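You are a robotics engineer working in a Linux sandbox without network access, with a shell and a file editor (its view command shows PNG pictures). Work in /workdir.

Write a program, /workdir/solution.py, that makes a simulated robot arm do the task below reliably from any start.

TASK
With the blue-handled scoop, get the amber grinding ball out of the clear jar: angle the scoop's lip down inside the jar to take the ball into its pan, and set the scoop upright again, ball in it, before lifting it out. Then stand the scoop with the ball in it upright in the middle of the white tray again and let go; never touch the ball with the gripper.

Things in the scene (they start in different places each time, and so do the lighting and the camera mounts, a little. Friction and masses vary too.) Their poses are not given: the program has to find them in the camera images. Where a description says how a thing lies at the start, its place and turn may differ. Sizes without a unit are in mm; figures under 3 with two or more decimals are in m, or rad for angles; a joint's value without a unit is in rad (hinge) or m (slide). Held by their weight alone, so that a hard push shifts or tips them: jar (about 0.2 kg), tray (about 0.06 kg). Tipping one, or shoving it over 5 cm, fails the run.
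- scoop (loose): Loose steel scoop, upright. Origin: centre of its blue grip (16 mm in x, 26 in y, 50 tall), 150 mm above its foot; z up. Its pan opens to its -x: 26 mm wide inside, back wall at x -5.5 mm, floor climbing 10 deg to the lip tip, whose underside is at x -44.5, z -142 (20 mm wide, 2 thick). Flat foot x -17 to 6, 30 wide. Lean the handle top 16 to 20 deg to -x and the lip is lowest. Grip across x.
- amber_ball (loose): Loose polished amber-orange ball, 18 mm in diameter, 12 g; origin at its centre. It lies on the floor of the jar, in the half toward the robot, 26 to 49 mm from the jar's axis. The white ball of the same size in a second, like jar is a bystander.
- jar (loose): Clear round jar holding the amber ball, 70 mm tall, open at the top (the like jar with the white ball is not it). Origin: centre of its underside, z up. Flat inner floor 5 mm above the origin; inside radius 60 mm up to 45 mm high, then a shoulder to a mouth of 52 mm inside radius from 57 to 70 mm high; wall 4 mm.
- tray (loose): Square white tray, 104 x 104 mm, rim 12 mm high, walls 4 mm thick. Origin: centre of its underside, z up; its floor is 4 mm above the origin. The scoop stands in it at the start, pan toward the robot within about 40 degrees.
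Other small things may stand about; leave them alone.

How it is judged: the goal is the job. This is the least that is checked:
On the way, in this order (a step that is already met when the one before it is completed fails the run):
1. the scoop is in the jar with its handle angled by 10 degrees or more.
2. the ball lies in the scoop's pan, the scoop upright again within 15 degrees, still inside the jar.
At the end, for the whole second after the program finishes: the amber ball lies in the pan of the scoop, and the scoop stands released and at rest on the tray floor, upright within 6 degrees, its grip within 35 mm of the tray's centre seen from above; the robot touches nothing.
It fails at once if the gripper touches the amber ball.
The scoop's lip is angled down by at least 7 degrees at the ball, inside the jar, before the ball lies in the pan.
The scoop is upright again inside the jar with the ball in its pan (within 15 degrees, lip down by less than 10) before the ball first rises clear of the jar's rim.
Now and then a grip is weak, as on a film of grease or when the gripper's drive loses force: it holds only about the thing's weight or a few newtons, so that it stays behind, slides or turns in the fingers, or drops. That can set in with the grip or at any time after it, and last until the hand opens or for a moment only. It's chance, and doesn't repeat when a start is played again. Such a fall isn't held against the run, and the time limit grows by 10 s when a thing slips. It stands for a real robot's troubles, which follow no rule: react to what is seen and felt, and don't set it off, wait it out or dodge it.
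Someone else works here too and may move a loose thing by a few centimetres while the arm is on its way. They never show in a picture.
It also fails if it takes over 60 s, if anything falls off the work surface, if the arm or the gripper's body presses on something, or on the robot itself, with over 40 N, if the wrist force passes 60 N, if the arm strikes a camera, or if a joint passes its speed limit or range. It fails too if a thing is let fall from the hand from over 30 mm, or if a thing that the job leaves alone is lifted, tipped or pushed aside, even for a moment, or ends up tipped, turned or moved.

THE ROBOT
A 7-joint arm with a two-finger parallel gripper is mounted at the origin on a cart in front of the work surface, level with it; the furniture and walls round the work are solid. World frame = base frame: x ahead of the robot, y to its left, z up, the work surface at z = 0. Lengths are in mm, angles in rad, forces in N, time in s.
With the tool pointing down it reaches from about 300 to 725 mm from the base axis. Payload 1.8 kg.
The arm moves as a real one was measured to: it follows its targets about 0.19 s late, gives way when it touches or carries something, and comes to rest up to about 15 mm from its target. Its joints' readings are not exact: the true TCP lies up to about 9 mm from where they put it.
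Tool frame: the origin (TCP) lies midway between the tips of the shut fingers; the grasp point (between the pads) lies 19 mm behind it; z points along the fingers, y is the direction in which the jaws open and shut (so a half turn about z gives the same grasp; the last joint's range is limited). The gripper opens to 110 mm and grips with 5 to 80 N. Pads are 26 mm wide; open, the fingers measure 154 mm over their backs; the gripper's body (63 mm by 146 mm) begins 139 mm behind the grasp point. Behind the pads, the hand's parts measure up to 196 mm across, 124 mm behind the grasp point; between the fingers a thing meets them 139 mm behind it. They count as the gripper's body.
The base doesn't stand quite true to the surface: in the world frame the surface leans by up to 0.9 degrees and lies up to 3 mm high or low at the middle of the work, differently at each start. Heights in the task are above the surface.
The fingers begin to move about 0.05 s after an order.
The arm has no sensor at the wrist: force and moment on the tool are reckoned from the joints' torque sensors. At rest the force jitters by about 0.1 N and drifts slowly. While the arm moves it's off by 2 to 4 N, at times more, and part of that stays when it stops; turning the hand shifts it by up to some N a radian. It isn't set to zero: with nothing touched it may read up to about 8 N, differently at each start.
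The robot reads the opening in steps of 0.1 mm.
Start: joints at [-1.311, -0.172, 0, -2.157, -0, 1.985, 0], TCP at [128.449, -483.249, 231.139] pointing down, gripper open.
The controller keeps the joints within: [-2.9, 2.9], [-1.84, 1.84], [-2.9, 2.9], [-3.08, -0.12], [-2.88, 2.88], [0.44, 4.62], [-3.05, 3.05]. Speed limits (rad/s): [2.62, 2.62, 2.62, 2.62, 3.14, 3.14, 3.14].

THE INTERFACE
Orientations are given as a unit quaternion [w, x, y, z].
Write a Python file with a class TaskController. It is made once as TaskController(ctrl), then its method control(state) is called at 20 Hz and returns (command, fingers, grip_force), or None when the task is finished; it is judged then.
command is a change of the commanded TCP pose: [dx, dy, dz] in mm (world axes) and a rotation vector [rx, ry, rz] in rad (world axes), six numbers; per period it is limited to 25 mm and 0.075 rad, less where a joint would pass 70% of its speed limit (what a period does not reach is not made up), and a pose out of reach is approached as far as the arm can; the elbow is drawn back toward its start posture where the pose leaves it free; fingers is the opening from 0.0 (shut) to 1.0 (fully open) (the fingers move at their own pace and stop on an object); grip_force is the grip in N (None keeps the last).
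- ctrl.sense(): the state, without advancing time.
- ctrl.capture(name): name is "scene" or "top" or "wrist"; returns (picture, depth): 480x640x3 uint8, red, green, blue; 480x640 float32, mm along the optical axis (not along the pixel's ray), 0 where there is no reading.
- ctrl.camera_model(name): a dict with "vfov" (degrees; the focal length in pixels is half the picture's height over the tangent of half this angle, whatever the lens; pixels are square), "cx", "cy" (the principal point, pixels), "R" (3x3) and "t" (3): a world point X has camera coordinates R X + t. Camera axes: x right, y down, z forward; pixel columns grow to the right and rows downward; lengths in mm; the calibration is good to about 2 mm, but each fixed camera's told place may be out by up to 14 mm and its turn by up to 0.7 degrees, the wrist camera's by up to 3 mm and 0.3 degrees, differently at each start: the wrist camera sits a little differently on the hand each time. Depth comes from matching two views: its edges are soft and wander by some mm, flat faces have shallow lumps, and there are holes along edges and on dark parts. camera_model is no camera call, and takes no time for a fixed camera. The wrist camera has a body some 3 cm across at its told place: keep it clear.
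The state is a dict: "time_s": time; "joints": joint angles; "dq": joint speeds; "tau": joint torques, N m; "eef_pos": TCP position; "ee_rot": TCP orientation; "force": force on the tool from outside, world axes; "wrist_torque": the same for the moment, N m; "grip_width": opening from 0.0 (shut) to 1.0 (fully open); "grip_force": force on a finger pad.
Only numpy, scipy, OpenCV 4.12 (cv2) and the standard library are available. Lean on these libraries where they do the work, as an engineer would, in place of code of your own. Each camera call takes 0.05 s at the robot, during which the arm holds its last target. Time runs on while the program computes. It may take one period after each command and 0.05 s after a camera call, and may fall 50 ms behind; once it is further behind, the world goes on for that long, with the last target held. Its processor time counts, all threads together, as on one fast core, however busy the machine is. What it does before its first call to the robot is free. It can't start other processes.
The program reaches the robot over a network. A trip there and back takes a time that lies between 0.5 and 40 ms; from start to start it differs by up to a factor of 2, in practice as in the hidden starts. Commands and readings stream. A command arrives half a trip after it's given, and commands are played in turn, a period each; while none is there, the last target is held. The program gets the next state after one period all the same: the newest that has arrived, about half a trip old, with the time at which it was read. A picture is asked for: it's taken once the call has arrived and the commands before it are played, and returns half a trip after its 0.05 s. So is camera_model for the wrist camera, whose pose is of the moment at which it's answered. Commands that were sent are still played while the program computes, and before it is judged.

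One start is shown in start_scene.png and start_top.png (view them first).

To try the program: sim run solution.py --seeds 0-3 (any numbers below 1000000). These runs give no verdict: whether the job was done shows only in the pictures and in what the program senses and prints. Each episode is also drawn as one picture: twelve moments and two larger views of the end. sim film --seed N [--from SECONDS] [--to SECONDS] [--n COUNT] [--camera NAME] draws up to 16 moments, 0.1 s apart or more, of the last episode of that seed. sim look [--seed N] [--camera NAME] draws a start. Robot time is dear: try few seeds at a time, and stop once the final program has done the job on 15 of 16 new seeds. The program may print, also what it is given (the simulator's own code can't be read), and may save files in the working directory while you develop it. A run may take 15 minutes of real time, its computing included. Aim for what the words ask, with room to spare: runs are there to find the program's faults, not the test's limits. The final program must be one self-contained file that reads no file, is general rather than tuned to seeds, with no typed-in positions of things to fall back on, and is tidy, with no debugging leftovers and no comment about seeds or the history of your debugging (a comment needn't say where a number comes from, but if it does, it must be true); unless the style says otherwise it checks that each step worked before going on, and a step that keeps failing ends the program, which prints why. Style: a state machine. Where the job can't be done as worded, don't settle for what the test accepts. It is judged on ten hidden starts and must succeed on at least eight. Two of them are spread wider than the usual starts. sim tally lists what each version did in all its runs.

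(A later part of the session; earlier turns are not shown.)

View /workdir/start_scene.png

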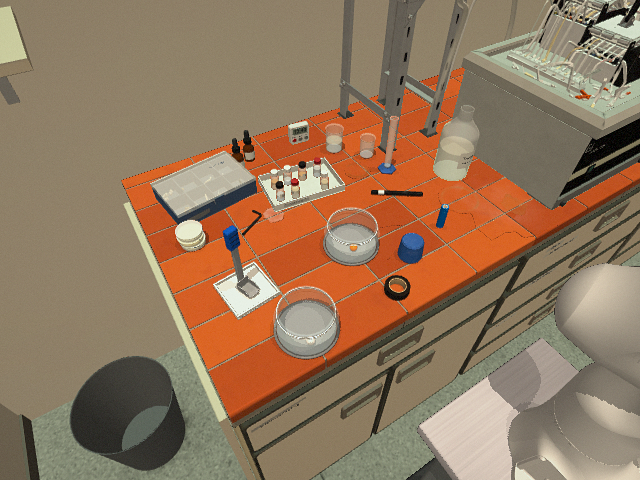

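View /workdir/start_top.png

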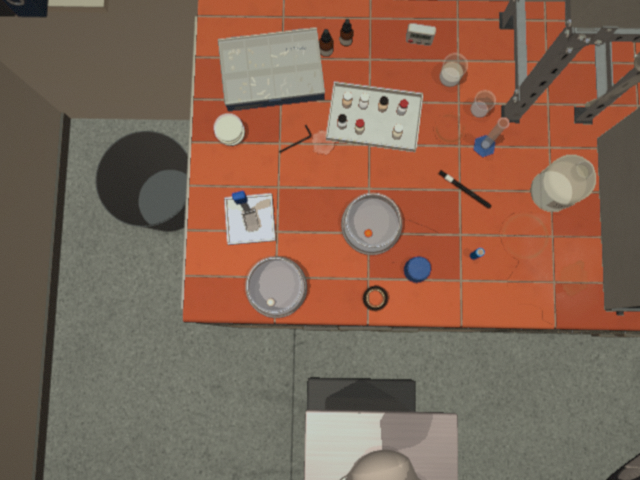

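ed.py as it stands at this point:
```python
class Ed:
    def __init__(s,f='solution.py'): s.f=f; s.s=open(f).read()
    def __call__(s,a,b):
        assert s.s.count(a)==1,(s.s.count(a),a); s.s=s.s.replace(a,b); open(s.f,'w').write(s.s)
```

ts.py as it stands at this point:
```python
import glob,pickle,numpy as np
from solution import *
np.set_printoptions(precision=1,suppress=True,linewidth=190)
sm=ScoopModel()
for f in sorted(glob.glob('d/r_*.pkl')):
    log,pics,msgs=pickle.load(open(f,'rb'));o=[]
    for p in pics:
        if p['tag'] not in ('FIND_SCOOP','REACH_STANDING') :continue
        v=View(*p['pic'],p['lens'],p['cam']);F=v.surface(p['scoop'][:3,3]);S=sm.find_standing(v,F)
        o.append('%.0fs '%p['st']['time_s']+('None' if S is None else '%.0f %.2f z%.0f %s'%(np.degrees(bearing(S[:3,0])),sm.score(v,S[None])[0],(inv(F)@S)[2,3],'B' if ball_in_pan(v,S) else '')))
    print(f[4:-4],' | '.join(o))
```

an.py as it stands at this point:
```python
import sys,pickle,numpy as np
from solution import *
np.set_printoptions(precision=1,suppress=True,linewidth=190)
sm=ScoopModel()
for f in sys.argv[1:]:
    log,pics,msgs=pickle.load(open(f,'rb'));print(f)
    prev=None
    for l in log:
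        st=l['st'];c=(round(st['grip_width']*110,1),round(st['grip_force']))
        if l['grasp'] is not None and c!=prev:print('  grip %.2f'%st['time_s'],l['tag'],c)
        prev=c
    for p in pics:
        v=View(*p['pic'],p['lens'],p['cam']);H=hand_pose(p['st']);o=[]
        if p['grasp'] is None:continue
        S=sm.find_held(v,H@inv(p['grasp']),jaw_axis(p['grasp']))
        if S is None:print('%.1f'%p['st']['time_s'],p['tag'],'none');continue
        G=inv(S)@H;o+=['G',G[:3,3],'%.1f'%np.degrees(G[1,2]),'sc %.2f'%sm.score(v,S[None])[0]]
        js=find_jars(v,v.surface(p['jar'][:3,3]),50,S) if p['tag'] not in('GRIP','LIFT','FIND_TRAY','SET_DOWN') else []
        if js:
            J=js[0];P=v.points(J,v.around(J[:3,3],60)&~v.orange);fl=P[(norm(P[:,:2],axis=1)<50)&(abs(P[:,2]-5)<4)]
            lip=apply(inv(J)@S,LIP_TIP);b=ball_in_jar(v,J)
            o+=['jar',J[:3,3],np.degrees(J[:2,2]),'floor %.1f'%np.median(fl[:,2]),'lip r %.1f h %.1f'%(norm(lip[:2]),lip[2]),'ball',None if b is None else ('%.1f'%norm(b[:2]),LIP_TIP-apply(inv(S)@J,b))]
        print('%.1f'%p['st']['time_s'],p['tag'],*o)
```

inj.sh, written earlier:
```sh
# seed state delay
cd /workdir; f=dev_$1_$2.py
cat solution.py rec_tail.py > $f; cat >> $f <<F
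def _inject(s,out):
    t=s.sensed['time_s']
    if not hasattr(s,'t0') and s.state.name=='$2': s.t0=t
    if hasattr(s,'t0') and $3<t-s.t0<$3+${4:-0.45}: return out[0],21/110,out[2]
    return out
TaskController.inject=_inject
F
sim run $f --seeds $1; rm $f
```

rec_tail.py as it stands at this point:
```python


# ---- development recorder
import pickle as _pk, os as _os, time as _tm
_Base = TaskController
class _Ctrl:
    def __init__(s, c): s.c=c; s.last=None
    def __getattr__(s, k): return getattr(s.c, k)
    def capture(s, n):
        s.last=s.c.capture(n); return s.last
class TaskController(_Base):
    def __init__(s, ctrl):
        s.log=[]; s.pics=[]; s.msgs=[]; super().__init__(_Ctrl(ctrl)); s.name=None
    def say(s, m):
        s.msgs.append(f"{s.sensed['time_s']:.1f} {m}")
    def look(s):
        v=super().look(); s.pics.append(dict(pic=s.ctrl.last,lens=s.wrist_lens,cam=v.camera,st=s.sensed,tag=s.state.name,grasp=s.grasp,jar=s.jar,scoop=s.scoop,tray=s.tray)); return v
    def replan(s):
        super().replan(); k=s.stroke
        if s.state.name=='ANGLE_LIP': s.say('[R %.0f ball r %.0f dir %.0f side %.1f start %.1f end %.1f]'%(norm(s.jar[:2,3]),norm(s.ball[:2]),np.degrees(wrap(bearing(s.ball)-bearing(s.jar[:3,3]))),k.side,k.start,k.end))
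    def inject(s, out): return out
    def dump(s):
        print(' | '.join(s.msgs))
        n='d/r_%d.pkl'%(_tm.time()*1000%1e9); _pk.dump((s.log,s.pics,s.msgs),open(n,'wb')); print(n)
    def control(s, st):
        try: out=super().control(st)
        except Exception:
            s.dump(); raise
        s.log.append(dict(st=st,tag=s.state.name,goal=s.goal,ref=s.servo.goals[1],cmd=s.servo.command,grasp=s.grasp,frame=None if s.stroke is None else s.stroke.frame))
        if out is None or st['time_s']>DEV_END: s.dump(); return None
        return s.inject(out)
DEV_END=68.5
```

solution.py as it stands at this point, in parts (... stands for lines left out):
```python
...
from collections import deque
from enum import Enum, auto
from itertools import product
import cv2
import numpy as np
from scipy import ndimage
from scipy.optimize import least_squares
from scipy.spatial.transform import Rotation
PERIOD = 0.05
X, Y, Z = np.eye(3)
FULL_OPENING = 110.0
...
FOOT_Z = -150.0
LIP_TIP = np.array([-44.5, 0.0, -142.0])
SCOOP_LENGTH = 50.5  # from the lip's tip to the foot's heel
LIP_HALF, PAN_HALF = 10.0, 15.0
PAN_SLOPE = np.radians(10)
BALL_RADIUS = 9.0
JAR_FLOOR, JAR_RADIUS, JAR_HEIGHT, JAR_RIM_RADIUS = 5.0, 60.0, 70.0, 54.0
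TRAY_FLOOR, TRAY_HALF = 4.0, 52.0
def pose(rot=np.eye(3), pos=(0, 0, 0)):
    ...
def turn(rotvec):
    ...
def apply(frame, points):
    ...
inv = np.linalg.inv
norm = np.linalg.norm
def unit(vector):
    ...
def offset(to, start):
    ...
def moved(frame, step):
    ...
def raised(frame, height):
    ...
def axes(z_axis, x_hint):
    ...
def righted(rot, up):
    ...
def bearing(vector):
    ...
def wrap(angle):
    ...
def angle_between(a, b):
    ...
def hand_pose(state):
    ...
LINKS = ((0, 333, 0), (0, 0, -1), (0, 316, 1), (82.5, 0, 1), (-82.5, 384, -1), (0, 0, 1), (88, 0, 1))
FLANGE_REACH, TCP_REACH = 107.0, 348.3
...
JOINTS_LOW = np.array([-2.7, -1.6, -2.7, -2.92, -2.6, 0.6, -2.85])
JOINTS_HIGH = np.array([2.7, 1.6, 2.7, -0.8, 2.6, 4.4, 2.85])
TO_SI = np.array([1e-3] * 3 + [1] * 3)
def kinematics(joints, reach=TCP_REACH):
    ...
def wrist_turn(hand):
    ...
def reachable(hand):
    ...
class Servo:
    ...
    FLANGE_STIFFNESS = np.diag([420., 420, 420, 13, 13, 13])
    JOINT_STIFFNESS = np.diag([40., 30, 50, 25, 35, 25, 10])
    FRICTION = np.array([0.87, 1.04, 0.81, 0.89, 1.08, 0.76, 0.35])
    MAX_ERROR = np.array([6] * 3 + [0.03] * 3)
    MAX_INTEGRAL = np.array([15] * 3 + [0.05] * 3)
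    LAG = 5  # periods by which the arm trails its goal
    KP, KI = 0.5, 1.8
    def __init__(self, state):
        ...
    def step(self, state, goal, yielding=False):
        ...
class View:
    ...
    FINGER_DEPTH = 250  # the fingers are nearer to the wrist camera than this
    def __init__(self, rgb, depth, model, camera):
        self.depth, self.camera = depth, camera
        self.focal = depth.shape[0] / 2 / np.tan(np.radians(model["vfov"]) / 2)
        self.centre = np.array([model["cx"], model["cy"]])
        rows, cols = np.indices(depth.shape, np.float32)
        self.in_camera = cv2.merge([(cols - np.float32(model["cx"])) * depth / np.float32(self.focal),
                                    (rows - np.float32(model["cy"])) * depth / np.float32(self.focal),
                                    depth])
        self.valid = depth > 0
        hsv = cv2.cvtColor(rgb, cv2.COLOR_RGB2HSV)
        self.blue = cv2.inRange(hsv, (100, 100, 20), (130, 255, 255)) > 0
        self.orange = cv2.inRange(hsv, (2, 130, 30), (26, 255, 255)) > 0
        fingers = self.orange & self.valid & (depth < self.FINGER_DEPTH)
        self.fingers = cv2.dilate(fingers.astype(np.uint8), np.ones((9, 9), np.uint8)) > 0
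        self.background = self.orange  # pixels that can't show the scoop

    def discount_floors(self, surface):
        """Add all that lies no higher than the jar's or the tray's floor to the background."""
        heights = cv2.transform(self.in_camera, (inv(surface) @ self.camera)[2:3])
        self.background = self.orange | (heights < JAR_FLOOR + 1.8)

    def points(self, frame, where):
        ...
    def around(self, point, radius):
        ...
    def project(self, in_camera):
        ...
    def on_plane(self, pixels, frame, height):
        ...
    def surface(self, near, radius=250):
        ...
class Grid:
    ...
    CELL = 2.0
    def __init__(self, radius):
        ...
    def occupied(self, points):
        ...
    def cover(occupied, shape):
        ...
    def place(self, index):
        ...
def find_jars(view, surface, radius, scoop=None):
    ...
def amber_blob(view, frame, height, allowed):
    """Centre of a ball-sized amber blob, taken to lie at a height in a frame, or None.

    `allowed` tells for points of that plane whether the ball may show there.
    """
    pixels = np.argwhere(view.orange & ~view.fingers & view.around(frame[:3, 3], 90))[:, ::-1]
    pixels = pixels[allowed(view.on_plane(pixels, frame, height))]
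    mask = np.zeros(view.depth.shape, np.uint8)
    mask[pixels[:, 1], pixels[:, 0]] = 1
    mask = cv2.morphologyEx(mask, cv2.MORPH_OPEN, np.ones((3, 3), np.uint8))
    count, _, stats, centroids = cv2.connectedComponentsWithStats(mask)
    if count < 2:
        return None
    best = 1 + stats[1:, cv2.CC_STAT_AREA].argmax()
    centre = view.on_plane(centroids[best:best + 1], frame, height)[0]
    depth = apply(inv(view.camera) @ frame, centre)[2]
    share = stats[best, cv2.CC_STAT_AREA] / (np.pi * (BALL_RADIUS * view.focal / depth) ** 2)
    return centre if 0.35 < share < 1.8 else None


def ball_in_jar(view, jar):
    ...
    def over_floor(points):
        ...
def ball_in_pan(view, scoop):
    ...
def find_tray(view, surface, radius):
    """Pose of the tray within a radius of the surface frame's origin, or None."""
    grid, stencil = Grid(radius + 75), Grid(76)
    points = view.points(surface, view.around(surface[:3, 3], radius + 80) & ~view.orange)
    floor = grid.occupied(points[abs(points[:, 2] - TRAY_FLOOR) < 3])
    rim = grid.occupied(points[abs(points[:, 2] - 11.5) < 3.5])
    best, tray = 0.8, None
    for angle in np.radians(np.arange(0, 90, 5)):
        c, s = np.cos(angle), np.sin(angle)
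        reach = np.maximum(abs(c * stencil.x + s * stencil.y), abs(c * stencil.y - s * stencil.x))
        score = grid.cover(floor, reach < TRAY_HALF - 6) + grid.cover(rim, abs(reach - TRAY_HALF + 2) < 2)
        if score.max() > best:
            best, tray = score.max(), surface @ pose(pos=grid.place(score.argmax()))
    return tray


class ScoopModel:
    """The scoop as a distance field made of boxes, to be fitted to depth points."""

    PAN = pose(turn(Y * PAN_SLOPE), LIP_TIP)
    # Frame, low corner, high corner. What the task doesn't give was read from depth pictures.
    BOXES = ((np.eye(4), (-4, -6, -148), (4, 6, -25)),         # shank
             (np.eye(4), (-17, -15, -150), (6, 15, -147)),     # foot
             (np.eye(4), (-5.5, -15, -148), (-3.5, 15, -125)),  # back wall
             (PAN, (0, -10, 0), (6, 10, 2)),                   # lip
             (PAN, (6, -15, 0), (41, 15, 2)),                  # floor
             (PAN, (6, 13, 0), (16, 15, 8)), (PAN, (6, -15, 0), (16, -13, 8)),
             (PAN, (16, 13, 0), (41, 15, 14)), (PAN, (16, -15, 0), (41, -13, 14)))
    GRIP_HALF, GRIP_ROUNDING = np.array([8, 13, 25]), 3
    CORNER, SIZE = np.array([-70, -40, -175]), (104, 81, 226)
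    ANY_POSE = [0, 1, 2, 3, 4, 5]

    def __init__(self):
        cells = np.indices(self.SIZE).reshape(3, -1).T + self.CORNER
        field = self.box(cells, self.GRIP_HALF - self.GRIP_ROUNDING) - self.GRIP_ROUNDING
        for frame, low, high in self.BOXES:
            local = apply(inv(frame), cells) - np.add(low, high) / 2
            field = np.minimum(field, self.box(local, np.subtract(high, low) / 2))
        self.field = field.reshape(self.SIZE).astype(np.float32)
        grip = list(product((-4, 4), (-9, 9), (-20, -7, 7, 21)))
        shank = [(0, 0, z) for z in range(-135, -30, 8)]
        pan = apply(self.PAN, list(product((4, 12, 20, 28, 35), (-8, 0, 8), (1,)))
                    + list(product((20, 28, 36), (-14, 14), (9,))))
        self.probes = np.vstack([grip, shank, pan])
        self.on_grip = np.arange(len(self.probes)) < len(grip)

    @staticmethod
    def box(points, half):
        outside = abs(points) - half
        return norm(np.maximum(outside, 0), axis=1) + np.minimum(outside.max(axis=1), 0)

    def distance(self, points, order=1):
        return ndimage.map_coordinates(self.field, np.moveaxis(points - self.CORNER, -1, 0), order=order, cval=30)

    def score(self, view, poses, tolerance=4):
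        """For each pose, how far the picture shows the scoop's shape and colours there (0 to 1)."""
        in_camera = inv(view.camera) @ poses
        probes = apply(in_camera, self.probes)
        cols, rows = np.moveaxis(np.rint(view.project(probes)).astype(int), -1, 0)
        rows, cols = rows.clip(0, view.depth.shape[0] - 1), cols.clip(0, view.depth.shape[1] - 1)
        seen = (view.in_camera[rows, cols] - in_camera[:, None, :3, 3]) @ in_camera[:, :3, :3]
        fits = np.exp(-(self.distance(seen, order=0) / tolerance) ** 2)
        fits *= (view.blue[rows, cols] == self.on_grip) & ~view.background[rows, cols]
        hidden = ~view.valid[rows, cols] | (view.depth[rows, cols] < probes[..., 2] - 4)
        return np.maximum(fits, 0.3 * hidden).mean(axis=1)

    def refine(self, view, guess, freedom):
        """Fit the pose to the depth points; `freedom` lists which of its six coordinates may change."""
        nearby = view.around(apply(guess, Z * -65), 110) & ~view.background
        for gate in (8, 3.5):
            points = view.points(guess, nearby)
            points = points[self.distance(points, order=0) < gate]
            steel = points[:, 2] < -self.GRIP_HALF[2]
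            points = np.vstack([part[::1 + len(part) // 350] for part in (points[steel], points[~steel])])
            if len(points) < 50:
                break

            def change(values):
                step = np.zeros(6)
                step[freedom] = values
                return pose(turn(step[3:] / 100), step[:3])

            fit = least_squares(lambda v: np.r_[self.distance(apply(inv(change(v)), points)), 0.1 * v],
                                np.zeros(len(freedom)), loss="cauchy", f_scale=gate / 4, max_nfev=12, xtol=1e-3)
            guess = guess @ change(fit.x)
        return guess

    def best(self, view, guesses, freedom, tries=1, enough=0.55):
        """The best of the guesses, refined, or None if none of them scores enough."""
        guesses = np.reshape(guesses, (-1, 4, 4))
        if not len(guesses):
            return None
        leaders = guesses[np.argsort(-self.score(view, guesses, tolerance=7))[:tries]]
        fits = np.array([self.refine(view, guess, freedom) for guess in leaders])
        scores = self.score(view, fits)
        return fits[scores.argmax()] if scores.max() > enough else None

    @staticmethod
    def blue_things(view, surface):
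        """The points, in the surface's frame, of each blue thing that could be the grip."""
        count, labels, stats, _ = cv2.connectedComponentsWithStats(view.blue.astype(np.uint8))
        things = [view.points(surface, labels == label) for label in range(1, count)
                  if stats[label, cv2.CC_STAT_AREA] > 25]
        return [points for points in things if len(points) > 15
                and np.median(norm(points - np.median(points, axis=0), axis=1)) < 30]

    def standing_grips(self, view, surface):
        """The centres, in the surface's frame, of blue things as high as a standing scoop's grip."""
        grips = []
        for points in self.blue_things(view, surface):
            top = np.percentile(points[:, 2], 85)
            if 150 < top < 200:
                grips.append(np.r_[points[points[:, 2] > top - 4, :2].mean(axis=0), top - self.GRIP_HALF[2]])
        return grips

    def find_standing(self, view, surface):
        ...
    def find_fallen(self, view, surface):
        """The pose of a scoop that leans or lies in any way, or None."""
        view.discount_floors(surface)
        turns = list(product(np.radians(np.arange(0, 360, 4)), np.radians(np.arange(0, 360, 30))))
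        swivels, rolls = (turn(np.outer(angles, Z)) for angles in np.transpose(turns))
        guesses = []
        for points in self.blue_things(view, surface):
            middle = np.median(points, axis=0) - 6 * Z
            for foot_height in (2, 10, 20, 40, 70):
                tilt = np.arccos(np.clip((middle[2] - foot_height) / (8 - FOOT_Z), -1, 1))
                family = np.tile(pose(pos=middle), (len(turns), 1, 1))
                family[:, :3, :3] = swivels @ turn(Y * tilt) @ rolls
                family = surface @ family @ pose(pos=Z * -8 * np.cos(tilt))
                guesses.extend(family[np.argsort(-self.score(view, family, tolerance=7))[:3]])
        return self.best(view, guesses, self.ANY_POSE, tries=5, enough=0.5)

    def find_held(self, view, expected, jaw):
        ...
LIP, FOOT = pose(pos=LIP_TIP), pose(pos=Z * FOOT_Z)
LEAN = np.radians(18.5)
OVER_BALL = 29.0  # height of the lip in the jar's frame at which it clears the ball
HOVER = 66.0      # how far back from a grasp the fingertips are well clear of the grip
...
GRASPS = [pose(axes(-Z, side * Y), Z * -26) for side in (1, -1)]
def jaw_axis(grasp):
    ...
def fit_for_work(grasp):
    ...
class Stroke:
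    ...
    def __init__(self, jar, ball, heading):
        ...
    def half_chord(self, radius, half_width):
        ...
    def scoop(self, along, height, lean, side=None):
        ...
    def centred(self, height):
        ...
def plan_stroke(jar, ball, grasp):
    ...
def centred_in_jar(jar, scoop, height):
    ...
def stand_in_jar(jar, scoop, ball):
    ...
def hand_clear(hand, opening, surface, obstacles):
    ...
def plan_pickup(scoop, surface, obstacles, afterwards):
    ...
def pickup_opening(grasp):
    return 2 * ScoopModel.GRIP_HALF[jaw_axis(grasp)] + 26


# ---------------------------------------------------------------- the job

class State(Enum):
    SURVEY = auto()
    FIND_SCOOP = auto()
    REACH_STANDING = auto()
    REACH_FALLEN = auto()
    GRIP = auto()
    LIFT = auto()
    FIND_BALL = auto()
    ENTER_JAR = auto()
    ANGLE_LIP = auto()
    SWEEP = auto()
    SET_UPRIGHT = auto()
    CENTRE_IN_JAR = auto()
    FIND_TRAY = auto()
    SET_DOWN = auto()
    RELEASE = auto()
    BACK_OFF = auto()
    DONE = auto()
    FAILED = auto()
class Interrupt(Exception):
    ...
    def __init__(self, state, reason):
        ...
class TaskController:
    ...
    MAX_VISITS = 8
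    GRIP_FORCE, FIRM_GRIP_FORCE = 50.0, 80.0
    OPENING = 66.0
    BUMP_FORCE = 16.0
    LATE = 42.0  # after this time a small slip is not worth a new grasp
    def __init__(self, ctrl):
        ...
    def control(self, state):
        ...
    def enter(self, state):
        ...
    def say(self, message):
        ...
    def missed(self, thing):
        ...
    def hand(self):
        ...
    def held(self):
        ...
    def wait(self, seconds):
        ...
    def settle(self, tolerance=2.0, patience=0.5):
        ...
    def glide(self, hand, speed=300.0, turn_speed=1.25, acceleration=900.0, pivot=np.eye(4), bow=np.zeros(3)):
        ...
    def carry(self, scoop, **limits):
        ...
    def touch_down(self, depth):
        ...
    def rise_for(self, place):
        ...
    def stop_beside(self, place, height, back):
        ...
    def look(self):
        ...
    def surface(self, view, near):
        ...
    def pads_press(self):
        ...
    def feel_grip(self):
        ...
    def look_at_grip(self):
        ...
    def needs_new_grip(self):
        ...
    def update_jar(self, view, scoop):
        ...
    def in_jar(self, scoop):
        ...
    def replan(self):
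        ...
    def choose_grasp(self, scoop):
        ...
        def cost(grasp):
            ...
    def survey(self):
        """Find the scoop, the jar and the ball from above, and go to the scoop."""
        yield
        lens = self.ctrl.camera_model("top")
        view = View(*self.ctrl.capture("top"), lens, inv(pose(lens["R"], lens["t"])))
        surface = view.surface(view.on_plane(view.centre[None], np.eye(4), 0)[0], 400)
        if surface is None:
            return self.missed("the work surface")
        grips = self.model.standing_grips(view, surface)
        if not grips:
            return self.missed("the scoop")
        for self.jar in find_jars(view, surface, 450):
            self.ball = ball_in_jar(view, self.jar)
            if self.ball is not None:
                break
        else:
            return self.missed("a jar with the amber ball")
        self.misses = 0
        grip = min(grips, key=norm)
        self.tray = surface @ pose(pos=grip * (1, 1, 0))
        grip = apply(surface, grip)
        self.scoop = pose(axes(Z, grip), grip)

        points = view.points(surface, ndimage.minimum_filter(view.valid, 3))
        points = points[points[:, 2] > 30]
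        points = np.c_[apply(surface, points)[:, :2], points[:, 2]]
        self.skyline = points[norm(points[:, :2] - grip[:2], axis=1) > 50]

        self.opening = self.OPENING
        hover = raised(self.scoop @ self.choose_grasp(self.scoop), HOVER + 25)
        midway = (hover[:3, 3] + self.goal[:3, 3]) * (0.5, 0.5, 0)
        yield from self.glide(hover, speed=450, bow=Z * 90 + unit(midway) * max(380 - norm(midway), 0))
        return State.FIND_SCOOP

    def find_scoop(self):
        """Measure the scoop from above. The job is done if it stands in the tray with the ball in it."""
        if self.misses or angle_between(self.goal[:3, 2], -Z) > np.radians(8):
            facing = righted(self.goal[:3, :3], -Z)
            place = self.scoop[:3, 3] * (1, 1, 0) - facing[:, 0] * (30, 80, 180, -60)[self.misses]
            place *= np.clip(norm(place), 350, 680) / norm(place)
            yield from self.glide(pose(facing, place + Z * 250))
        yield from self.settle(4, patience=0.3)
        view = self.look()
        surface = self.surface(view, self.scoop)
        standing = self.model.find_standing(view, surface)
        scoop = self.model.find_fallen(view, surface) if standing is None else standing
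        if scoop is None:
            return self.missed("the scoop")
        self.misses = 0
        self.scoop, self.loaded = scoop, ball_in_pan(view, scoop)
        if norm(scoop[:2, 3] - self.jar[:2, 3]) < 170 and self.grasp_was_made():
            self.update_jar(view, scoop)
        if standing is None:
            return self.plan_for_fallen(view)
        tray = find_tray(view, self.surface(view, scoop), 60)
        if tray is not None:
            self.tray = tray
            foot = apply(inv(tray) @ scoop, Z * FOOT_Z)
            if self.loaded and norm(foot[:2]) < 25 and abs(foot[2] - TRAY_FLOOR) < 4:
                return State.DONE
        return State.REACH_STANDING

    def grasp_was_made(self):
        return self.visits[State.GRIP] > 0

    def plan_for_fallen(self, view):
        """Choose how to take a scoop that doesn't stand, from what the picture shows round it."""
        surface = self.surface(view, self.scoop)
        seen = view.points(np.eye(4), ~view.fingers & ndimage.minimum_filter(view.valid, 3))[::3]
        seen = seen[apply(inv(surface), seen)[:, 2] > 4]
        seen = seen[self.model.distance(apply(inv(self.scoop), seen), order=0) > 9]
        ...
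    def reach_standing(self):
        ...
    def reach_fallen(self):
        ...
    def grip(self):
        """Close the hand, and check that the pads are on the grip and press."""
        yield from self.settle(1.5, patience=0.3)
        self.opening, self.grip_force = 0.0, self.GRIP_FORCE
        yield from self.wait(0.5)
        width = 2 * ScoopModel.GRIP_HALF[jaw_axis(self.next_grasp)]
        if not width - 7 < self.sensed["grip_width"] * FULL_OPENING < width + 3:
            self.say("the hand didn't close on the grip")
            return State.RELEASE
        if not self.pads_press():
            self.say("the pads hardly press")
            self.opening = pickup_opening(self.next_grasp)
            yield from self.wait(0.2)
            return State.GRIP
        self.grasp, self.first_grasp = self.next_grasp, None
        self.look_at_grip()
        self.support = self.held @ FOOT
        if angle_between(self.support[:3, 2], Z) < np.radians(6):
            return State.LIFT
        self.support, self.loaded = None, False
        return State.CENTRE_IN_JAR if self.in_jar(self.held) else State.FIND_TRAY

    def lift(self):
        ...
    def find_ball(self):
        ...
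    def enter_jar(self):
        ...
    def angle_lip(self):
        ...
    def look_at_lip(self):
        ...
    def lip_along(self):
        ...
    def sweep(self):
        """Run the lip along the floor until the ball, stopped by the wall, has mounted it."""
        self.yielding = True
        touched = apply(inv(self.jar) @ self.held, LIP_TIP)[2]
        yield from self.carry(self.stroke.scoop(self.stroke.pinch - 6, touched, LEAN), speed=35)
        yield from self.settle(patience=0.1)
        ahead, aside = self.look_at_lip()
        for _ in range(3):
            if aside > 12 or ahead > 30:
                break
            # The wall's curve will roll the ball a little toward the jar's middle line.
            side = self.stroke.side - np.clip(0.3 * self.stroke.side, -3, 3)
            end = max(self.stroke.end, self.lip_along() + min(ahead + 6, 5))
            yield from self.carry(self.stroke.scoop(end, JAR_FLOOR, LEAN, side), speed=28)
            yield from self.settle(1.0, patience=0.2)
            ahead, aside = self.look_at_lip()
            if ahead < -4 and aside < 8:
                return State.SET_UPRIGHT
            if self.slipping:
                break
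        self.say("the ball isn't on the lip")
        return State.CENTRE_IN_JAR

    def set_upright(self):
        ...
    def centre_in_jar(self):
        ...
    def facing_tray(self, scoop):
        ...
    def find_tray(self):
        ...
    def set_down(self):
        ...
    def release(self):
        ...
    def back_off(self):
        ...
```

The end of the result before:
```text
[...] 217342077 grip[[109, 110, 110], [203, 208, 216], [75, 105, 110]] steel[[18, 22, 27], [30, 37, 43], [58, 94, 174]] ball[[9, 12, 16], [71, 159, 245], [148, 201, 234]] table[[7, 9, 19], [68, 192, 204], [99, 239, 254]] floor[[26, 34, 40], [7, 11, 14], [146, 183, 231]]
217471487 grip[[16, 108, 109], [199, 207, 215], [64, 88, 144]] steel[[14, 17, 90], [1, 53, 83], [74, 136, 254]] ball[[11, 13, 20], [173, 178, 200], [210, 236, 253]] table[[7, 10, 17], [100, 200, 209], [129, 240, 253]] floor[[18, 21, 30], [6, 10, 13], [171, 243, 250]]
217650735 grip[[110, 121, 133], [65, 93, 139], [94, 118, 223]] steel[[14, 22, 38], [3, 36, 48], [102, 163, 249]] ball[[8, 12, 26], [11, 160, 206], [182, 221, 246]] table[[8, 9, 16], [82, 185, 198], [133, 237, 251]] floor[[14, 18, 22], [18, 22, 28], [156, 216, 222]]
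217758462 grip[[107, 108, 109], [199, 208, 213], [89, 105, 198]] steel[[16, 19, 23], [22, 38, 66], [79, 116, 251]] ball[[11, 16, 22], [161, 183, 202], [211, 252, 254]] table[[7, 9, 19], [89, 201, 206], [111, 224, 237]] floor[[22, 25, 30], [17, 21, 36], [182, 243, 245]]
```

```bash
cd /workdir; export OMP_NUM_THREADS=1; python3 - <<'E'
from ed import Ed
r=Ed()
r("(100, 100, 20), (130, 255, 255)) > 0","(98, 48, 20), (155, 255, 255)) > 0  # wide, for glare tints the grip")
r("(2, 130, 30)","(2, 115, 30)")
r('''        heights = cv2.transform(self.in_camera, (inv(surface) @ self.camera)[2:3])
        self.background = self.orange | (heights < JAR_FLOOR + 1.8)
''','''        self.background = self.orange | (self.heights(surface) < JAR_FLOOR + 1.8)

    def heights(self, surface):
        """Each pixel's height above the surface; zero where it has no depth."""
        return cv2.transform(self.in_camera, (inv(surface) @ self.camera)[2:3]) * self.valid
''')
r("fits *= (view.blue[rows, cols] == self.on_grip) &","fits *= (view.blue[rows, cols] | ~self.on_grip) &")
r('''    def blue_things(view, surface):
        """The points, in the surface's frame, of each blue thing that could be the grip."""
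        count, labels, stats, _ = cv2.connectedComponentsWithStats(view.blue.astype(np.uint8))
''','''    def blue_things(view, surface, low, high):
        """The points, in the surface's frame, of each blue thing between two heights that could be the grip."""
        mask = cv2.inRange(view.heights(surface), low, high) * view.blue
        count, labels, stats, _ = cv2.connectedComponentsWithStats(
            cv2.morphologyEx(mask, cv2.MORPH_CLOSE, np.ones((3, 3), np.uint8)))
''')
r('''view.points(surface, labels == label) for label in range(1, count)
                  if stats[label, cv2.CC_STAT_AREA] > 25]''','''view.points(surface, (labels == label) & (mask > 0)) for label in range(1, count)
                  if stats[label, cv2.CC_STAT_AREA] > 20]''')
r('''        for points in self.blue_things(view, surface):
            top''','''        for points in self.blue_things(view, surface, 110, 210):
            top''')
r('''        for points in self.blue_things(view, surface):
            middle''','''        for points in self.blue_things(view, surface, 7, 210):
            middle''')
r("tries=5, enough=0.5)","tries=5, enough=0.58)")
r('''    mask = cv2.morphologyEx(mask, cv2.MORPH_OPEN, np.ones((3, 3), np.uint8))
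''','''    mask = cv2.morphologyEx(mask, cv2.MORPH_OPEN, np.ones((3, 3), np.uint8))
    mask = cv2.morphologyEx(mask, cv2.MORPH_CLOSE, np.ones((5, 5), np.uint8))  # the rim may cut across the ball
''')
r('''    best, tray = 0.8, None
''','''    walls = grid.occupied(points[(points[:, 2] > 20) & (points[:, 2] < JAR_HEIGHT + 6)])
    walled_in = grid.cover(walls, abs(np.hypot(stencil.x, stencil.y) - 55) < 5)  # a jar's floor is as high
    best, tray = 0.9, None
''')
r('''        if score.max() > best:''','''        score -= 2 * walled_in
        if score.max() > best:''')
r('''        scoop = self.model.find_fallen(view, surface) if standing is None else standing
''','''        handled = self.visits[State.GRIP] > 0
        scoop = self.model.find_fallen(view, surface) if standing is None and handled else standing
''')
r('''< 170 and self.grasp_was_made():''','''< 170 and handled:''')
r('''    def grasp_was_made(self):
        return self.visits[State.GRIP] > 0

''','')
r('''        tray = find_tray(view, self.surface(view, scoop), 60)
''','''        tray = None if self.in_jar(scoop) else find_tray(view, self.surface(view, scoop), 60)
''')
r("(30, 80, 180, -60)","(20, 140, -40, 220)")
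r2=Ed('rec_tail.py')
r2('''s.last=s.c.capture(n); return s.last''','''s.last=s.c.capture(n)
        if n=='top': _pk.dump((s.last,s.c.camera_model(n)),open('d/top_%d.pkl'%(_tm.time()*1000%1e9),'wb'))
        return s.last''')
E
python3 ts.py; cat > tt.py <<'E'
import glob,pickle,numpy as np,re
src=open('solution.py').read().replace("    return tray\n","    return tray,best\n").replace("best, tray = 0.9, None","best, tray = -9, None")
exec(src)
for f in sorted(glob.glob('d/r_*.pkl')):
    log,pics,msgs=pickle.load(open(f,'rb'));o=[]
    for p in pics:
        if p['tag'] not in ('FIND_SCOOP','FIND_TRAY','CENTRE_IN_JAR') :continue
        v=View(*p['pic'],p['lens'],p['cam']);F=v.surface(hand_pose(p['st'])[:3,3]);T,b=find_tray(v,F,70)
        o.append('%.0f%s %.2f%s'%(p['st']['time_s'],p['tag'][5],b,'J' if norm(T[:2,3]-p['jar'][:2,3])<60 else ''))
    print(f[4:-4],' | '.join(o))
E
python3 tt.py
```

```text
216625906 4s -14 0.95 z154  | 33s -12 0.88 z154 B
216643569 4s -17 0.93 z154  | 35s 146 0.88 z154 B
217125331 4s 84 0.97 z154  | 5s 89 0.95 z154  | 7s 86 0.96 z154  | 32s 3 0.89 z154 B
217128882 4s -2 0.94 z155  | 5s -6 0.94 z154  | 7s -2 0.97 z154  | 33s 154 0.88 z154 B
217146408 4s -1 0.94 z155  | 5s -1 0.96 z155  | 7s 0 0.98 z155  | 18s -27 0.93 z156  | 19s -31 0.95 z156  | 21s -29 0.96 z156  | 41s -35 0.89 z155 B
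217155519 5s -30 0.95 z154  | 6s -24 0.95 z154  | 8s -20 0.94 z154  | 34s -39 0.88 z154 B | 35s -36 0.89 z154 B | 36s -42 0.87 z154 B | 49s -47 0.89 z154 B
217342077 4s -91 0.95 z154  | 6s -90 0.95 z154  | 8s -85 0.95 z154  | 33s -20 0.86 z154 B
217471487 5s -61 0.93 z154  | 7s -63 0.96 z154  | 9s -63 0.96 z154  | 15s -28 0.91 z156  | 19s -25 0.96 z155  | 20s -18 0.95 z155  | 41s 60 0.90 z155 B
217650735 5s -6 0.88 z154  | 6s -7 0.96 z154  | 8s -6 0.89 z154  | 8s -0 0.91 z154  | 17s -19 0.86 z154  | 18s -24 0.87 z154  | 19s -19 0.91 z154  | 35s -119 0.95 z155  | 36s -116 0.97 z155  | 37s -120 0.95 z155  | 59s -130 0.83 z154 B
217758462 4s -31 0.94 z154  | 5s -34 0.95 z154  | 7s -30 0.96 z154  | 14s -23 0.88 z155  | 15s -24 0.94 z155  | 16s -24 0.96 z154  | 44s 162 0.91 z154 B
216625906 4S 1.42 | 25E 0.28J | 28T 1.49 | 33S 1.46
216643569 4S 1.51 | 26E 0.46J | 30T 1.54 | 35S 1.45
217125331 4S 1.56 | 24E 0.37J | 25T 0.39J | 27T 1.52 | 32S 1.45
217128882 4S 1.48 | 26E 0.39J | 27T 0.36J | 29T 1.38 | 33S 1.44
217146408 4S 1.43 | 14E 0.34J | 18S 0.46J | 24E 0.29J | 34E 0.28J | 35T 0.27J | 36T 0.59J | 41S 0.44J
217155519 5S 1.46 | 26E 0.27 | 27T 0.31J | 29T 1.52 | 34S 1.47 | 43T 1.31 | 44T 1.56 | 49S 1.46
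217342077 4S 1.47 | 25E 0.26J | 26T 0.26J | 28T 1.53 | 33S 1.51
217471487 5S 1.47 | 15S 0.61J | 24E 0.33J | 35E 0.41J | 36T 0.39J | 37T 0.65J | 41S 0.45J
217650735 5S 1.60 | 6S 1.73 | 8S 1.64 | 17S 1.60 | 31E 0.78 | 35S 0.73 | 41E 0.90 | 51E 0.72 | 52T 0.67 | 54T 1.55 | 59S 1.48
217758462 4S 1.57 | 14S 1.50 | 36E 0.43J | 37T 0.38J | 39T 1.43 | 44S 1.44
```

```bash
cd /workdir; export OMP_NUM_THREADS=1; python3 - <<'E'
from ed import Ed
r=Ed()
r("best, tray = 0.9, None","best, tray = 1.1, None")
r("field.reshape(self.SIZE).astype(np.float32)","field.reshape(self.SIZE)")
r("tries=2, enough=0.58)","tries=2, enough=0.66)")
r("tries=5, enough=0.58)","tries=5, enough=0.62)")
r("freedom, enough=0.66)","freedom, enough=0.72)")
E
time python3 ts.py; python3 an.py d/r_217342077.pkl d/r_217155519.pkl d/r_217650735.pkl | grep -v grip | cut -c1-150
```

```text
216625906 4s -19 0.92 z154  | 33s -9 0.88 z154 B
216643569 4s -4 0.91 z154  | 35s 153 0.87 z154 B
217125331 4s 87 0.96 z154  | 5s 87 0.94 z154  | 7s 87 0.97 z154  | 32s 5 0.90 z154 B
217128882 4s -1 0.93 z155  | 5s -1 0.92 z154  | 7s -1 0.97 z155  | 33s 152 0.89 z155 B
217146408 4s -3 0.93 z155  | 5s -2 0.96 z155  | 7s -3 0.95 z155  | 18s -33 0.92 z156  | 19s -34 0.94 z156  | 21s -33 0.95 z156  | 41s -36 0.87 z156 B
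217155519 5s -29 0.97 z154  | 6s -28 0.95 z154  | 8s -27 0.96 z154  | 34s -44 0.87 z154 B | 35s -43 0.86 z154 B | 36s -42 0.86 z154 B | 49s -44 0.90 z154 B
217342077 4s -92 0.93 z154  | 6s -91 0.94 z154  | 8s -90 0.95 z154  | 33s -29 0.86 z154 B
217471487 5s -67 0.93 z154  | 7s -65 0.95 z154  | 9s -65 0.96 z154  | 15s -21 0.91 z156  | 19s -19 0.96 z155  | 20s -18 0.95 z155  | 41s 59 0.89 z155 B
217650735 5s -8 0.85 z154  | 6s -12 0.96 z154  | 8s -9 0.88 z154  | 8s -8 0.87 z154  | 17s -20 0.84 z154  | 18s -21 0.87 z154  | 19s -20 0.93 z154  | 35s -123 0.94 z155  | 36s -121 0.92 z155  | 37s -122 0.97 z155  | 59s -136 0.82 z154 B
217758462 4s -28 0.94 z154  | 5s -29 0.94 z154  | 7s -27 0.97 z154  | 14s -23 0.89 z155  | 15s -23 0.97 z154  | 16s -23 0.96 z154  | 44s 164 0.90 z154 B
d/r_217342077.pkl
9.2 GRIP G [  1.1   1.2 -25.8] -0.5 sc 0.92
10.1 LIFT G [  1.1   1.1 -25.8] -0.2 sc 0.92
10.9 FIND_BALL G [  1.1   1.1 -25.8] -0.2 sc 0.91 jar [503.5 158.4   6.8] [-0.9  0.7] floor 5.4 lip r 160.2 h 102.1 ball ('23.6', array([167.7,  31.9,
12.9 FIND_BALL G [  1.1   1.  -25.8] -0.5 sc 0.91 jar [507.1 160.8   5.9] [-1.4  0.5] floor 5.4 lip r 72.0 h 107.4 ball ('22.7', array([-32.5, -45.2, 
14.1 ENTER_JAR G [  1.2   1.2 -20.4] -0.2 sc 0.89 jar [508.7 163.8   7.6] [-1.7  0.4] floor 5.4 lip r 23.5 h 94.2 ball ('23.4', array([ 0.2, -5.8, 80.
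16.6 ANGLE_LIP G [  1.2   1.3 -20.6] -0.1 sc 0.91 jar [504.5 170.6   7.8] [-1.5 -0.1] floor 5.4 lip r 8.3 h 29.2 ball ('21.8', array([21.1, -6.4,  8.9
19.7 SWEEP G [  1.2   2.6 -14.8] 0.1 sc 0.91 jar [503.3 171.7   8.1] [-1.5 -0.2] floor 5.6 lip r 35.9 h 5.5 ball ('40.7', array([ 1.9, -2.6, -9.6]))
21.2 SWEEP G [  1.3   2.6 -14.8] 0.0 sc 0.79 jar [502.  171.9   8.5] [-1.5 -0.2] floor 5.5 lip r 56.1 h 5.4 ball ('48.3', array([-10.1,  -0.2,  -5.7])
24.8 CENTRE_IN_JAR G [  1.2   2.7 -14.7] 0.3 sc 0.84 jar [502.5 166.    6.6] [-1.5  0.3] floor 5.5 lip r 25.7 h 38.3 ball ('0.9', array([-26.3,   3.9,
25.8 FIND_TRAY G [  1.2   2.9 -14.8] 0.2 sc 0.84
27.6 FIND_TRAY G [  1.2   2.6 -14.7] 0.2 sc 0.84
29.7 SET_DOWN G [  1.2   2.5 -14.7] 0.4 sc 0.83
d/r_217155519.pkl
9.1 GRIP G [ -0.2   0.4 -26.9] -0.8 sc 0.84
10.0 LIFT G [ -0.2   0.6 -26.9] -0.6 sc 0.87
10.8 FIND_BALL G [ -0.2   0.6 -27. ] -0.6 sc 0.86
12.9 FIND_BALL G [ -0.2   0.5 -27. ] -0.7 sc 0.86 jar [449.  172.    4.7] [-1.1  0.2] floor 5.4 lip r 85.8 h 98.8 ball ('29.4', array([-28.3, -65.5,  
14.2 ENTER_JAR G [ -0.3   0.4 -27. ] -0.6 sc 0.85 jar [450.2 172.9   5. ] [-1.2  0.1] floor 5.4 lip r 25.1 h 101.9 ball ('30.5', array([ 5.4, -0.7, 87
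16.8 ANGLE_LIP G [ -0.3   0.7 -27. ] -0.7 sc 0.85 jar [448.1 181.7   6. ] [-1.3 -0.3] floor 5.4 lip r 6.1 h 27.7 ball ('28.2', array([27. , -3.6,  5.3
17.7 ANGLE_LIP G [ -0.2   0.5 -27. ] -0.6 sc 0.86 jar [448.2 181.7   6. ] [-1.3 -0.4] floor 5.4 lip r 11.4 h 29.1 ball ('28.1', array([20.6, -0. ,  9.
20.8 SWEEP G [ -0.3   0.5 -26.9] -0.8 sc 0.85 jar [447.4 182.6   6.1] [-1.3 -0.5] floor 5.5 lip r 37.7 h 4.7 ball ('42.6', array([  1.7,   1.2, -10.4]
22.3 SWEEP G [ -0.3   0.6 -26.9] -0.4 sc 0.77 jar [447.1 183.2   6.5] [-1.3 -0.5] floor 5.4 lip r 56.8 h 4.8 ball ('48.1', array([-11.1,  -2.5,  -6. ]
25.7 CENTRE_IN_JAR G [ -0.2   0.5 -26.9] -0.7 sc 0.80 jar [447.2 176.5   3.7] [-1.   0.1] floor 5.4 lip r 30.2 h 41.1 ball ('2.5', array([-27.5,   5.2
26.7 FIND_TRAY G [ -0.2   0.5 -26.9] -0.5 sc 0.76
28.7 FIND_TRAY G [ -0.2   0.4 -26.9] -0.5 sc 0.77
30.7 SET_DOWN G [ -0.2   0.6 -26.8] -0.7 sc 0.81
41.0 GRIP G [  0.9   4.8 -26.7] 0.2 sc 0.85
41.8 LIFT G [  0.9   4.7 -26.8] 0.4 sc 0.83
42.9 FIND_TRAY G [  0.9   4.9 -26.9] 0.3 sc 0.84
44.1 FIND_TRAY G [  0.8   5.  -26.7] 0.6 sc 0.83
46.1 SET_DOWN G [  0.9   5.  -26.7] 0.7 sc 0.83
d/r_217650735.pkl
20.7 GRIP G [ -0.7   1.5 -24.9] -0.6 sc 0.90
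21.5 LIFT G [ -0.8   1.5 -25. ] -0.2 sc 0.90
22.4 FIND_BALL G [ -0.8   1.6 -24.9] -0.3 sc 0.87 jar [489.4 341.5   7.6] [-0.8  1. ] floor 5.4 lip r 166.6 h 95.8 ball ('39.8', array([   2.1, -204.6
25.3 FIND_BALL G [ -0.9   1.6 -24.9] -0.5 sc 0.89 jar [487.8 344.3   5.5] [-0.9  0.9] floor 5.4 lip r 73.7 h 102.3 ball ('39.1', array([-10.6, -54.8, 
26.5 ENTER_JAR G [ -0.9   1.6 -24.9] -0.3 sc 0.89 jar [488.2 342.1   4.2] [-0.9  1. ] floor 5.6 lip r 25.4 h 103.0 ball ('39.9', array([14.7, -1.7, 89
29.1 ANGLE_LIP G [0.3 2.4 2. ] -0.7 sc 0.86 jar [489.2 344.5   4.7] [-1.1  1. ] floor 5.5 lip r 6.8 h 5.7 ball ('38.2', array([ 27.8,   2.8, -17.9]))
30.8 CENTRE_IN_JAR G [-0.9  1.2  0.4] -0.9 sc 0.87 jar [487.5 342.9   4.2] [-0.9  1. ] floor 5.5 lip r 23.4 h 39.1 ball ('41.0', array([17.9, -4.2, 25
31.9 SET_DOWN G [-0.9  1.2  0.5] -0.9 sc 0.88
39.5 GRIP G [ -0.9   0.1 -25.9] -0.7 sc 0.89
40.3 LIFT G [ -1.    0.1 -25.8] -0.6 sc 0.88
41.1 CENTRE_IN_JAR G [ -0.9   0.1 -25.7] -0.5 sc 0.92 jar [486.2 343.9   4. ] [-0.8  1. ] floor 5.5 lip r 22.7 h 35.1 ball ('40.9', array([18.2, -2. ,
42.8 ANGLE_LIP G [ -1.    0.1 -25.8] -0.8 sc 0.87 jar [489.2 344.5   4.8] [-1.1  1. ] floor 5.4 lip r 14.3 h 29.4 ball ('39.3', array([28.5, -0.1,  6.
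45.9 SWEEP G [ -1.    0.1 -25.7] -0.7 sc 0.86 jar [488.8 345.6   4.4] [-1.1  1. ] floor 5.6 lip r 39.1 h 5.3 ball ('45.2', array([  3.1,   1.1, -10.2]
47.3 SWEEP G [ -0.9   0.  -25.7] -0.8 sc 0.76 jar [488.7 345.6   4.5] [-1.1  1. ] floor 5.5 lip r 57.4 h 5.2 ball ('48.3', array([-11.4,   1.7,  -5.4]
51.0 CENTRE_IN_JAR G [ -1.    0.2 -25.8] -0.5 sc 0.84 jar [489.4 348.8   3.4] [-0.8  1. ] floor 5.6 lip r 19.5 h 37.7 ball ('9.6', array([-27.9,   3.6
52.0 FIND_TRAY G [ -1.    0.1 -25.8] -0.6 sc 0.81
53.7 FIND_TRAY G [ -1.    0.1 -25.8] -0.7 sc 0.77
55.7 SET_DOWN G [ -0.9   0.1 -25.9] -0.6 sc 0.82

real	0m8.750s
user	0m7.848s
sys	0m1.096s
```

```bash
cd /workdir; export OMP_NUM_THREADS=1; cat > bm.py <<'E'
import glob,pickle,numpy as np
from solution import *
T=[]
for f in sorted(glob.glob('d/r_*.pkl'))[-12:]:
    log,pics,msgs=pickle.load(open(f,'rb'))
    p=[p for p in pics if p['tag']=='SWEEP']
    if not p:continue
    p=p[-1];v=View(*p['pic'],p['lens'],p['cam']);S=hand_pose(p['st'])@inv(p['grasp']);J=find_jars(v,v.surface(p['jar'][:3,3]),50,S)[0];b=ball_in_jar(v,J)
    pr=lambda X:v.project(apply(inv(v.camera),X));c=pr(apply(S,LIP_TIP)).astype(int);o=c-26
    im=cv2.resize(p['pic'][0][o[1]:o[1]+52,o[0]:o[0]+52,::-1],None,fx=6,fy=6,interpolation=cv2.INTER_NEAREST).copy()
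    m=cv2.resize(v.orange[o[1]:o[1]+52,o[0]:o[0]+52].astype(np.uint8),None,fx=6,fy=6,interpolation=cv2.INTER_NEAREST)
    cv2.drawContours(im,cv2.findContours(m,cv2.RETR_LIST,cv2.CHAIN_APPROX_NONE)[0],-1,(255,0,0),1)
    f2=lambda X:tuple(((pr(X)-o+.5)*6).astype(int).tolist())
    cv2.circle(im,f2(apply(J,b)),4,(0,0,0),-1);cv2.line(im,f2(apply(S,LIP_TIP+10*Y)),f2(apply(S,LIP_TIP-10*Y)),(0,200,0),2)
    for a in np.arange(0,6.28,.04):cv2.circle(im,f2(apply(J,[60*np.cos(a),60*np.sin(a),5])),2,(255,0,255),-1)
    T.append(im)
while len(T)%5:T.append(T[0]*0)
cv2.imwrite('m.png',np.vstack([np.hstack(T[i:i+5]) for i in range(0,len(T),5)]))
E
python3 bm.py
```

View /workdir/m.png

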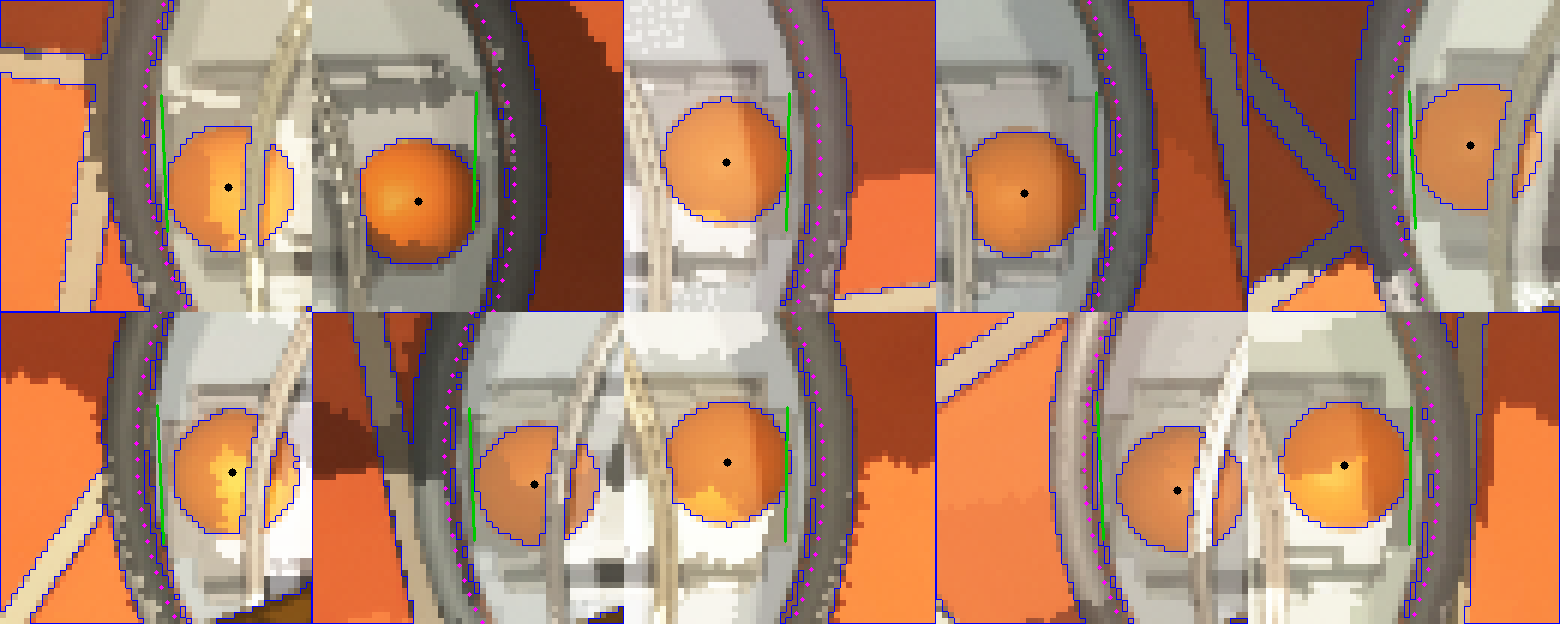

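```bash
cd /workdir; export OMP_NUM_THREADS=1; python3 - <<'E'
from ed import Ed
r=Ed()
r("if ahead < -4 and","if ahead < -5 and")
r("min(ahead + 6, 5)","min(ahead + 8, 5)")
E
sed -i 's#21/110#${5:-21}/110#' inj.sh; bash inj.sh 11 SWEEP 0.6 0.9 90; bash inj.sh 12 FIND_BALL 2.0 0.5 40
```

```text
seed 11: ran (38.02 s, 0.46 s of it while the program computed)
  peaks (forces smoothed over 0.04 s; joint_speed as a share of its limit): {'wrist_N': 7.11, 'joint_speed': 0.39}
  printed:
    0.0 SURVEY | 3.6 FIND_SCOOP | 4.2 REACH_STANDING | 10.3 GRIP | 11.4 LIFT | 12.2 FIND_BALL | 16.2 ENTER_JAR | 18.3 ANGLE_LIP | 20.0 [R 467 ball r 23 dir -95 side 0.0 start 8.1 end 57.1] | 21.7 SWEEP | 23.4 the grip is poor: slipped 0 mm, pads press 0 N | 24.9 the grip is poor: slipped 0 mm, pads press 15 N | 24.9 SET_UPRIGHT | 27.3 CENTRE_IN_JAR | 28.2 FIND_TRAY | 32.4 SET_DOWN | 35.0 RELEASE | 36.3 FIND_SCOOP | 36.6 DONE
    d/r_218023176.pkl
seed 11 drawn, picture: /workdir/pics/film_15_11.png
1 run
seed 12: ran (46.03 s, 0.66 s of it while the program computed)
  peaks (forces smoothed over 0.04 s; joint_speed as a share of its limit): {'wrist_N': 2.95, 'joint_speed': 0.45}
  printed:
    0.0 SURVEY | 2.8 FIND_SCOOP | 3.4 REACH_STANDING | 9.7 GRIP | 10.9 LIFT | 11.7 FIND_BALL | 14.6 the scoop has left the hand | 14.6 RELEASE | 15.7 FIND_SCOOP | 16.3 REACH_STANDING | 19.4 GRIP | 20.6 LIFT | 21.4 FIND_BALL | 23.7 ENTER_JAR | 25.7 ANGLE_LIP | 27.5 [R 651 ball r 20 dir -75 side -0.0 start 5.4 end 57.1] | 29.1 SWEEP | 32.3 SET_UPRIGHT | 34.7 CENTRE_IN_JAR | 35.9 FIND_TRAY | 40.3 SET_DOWN | 42.8 RELEASE | 43.9 FIND_SCOOP | 44.6 DONE
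    d/r_218122864.pkl
seed 12 drawn, picture: /workdir/pics/film_16_12.png
1 run
```

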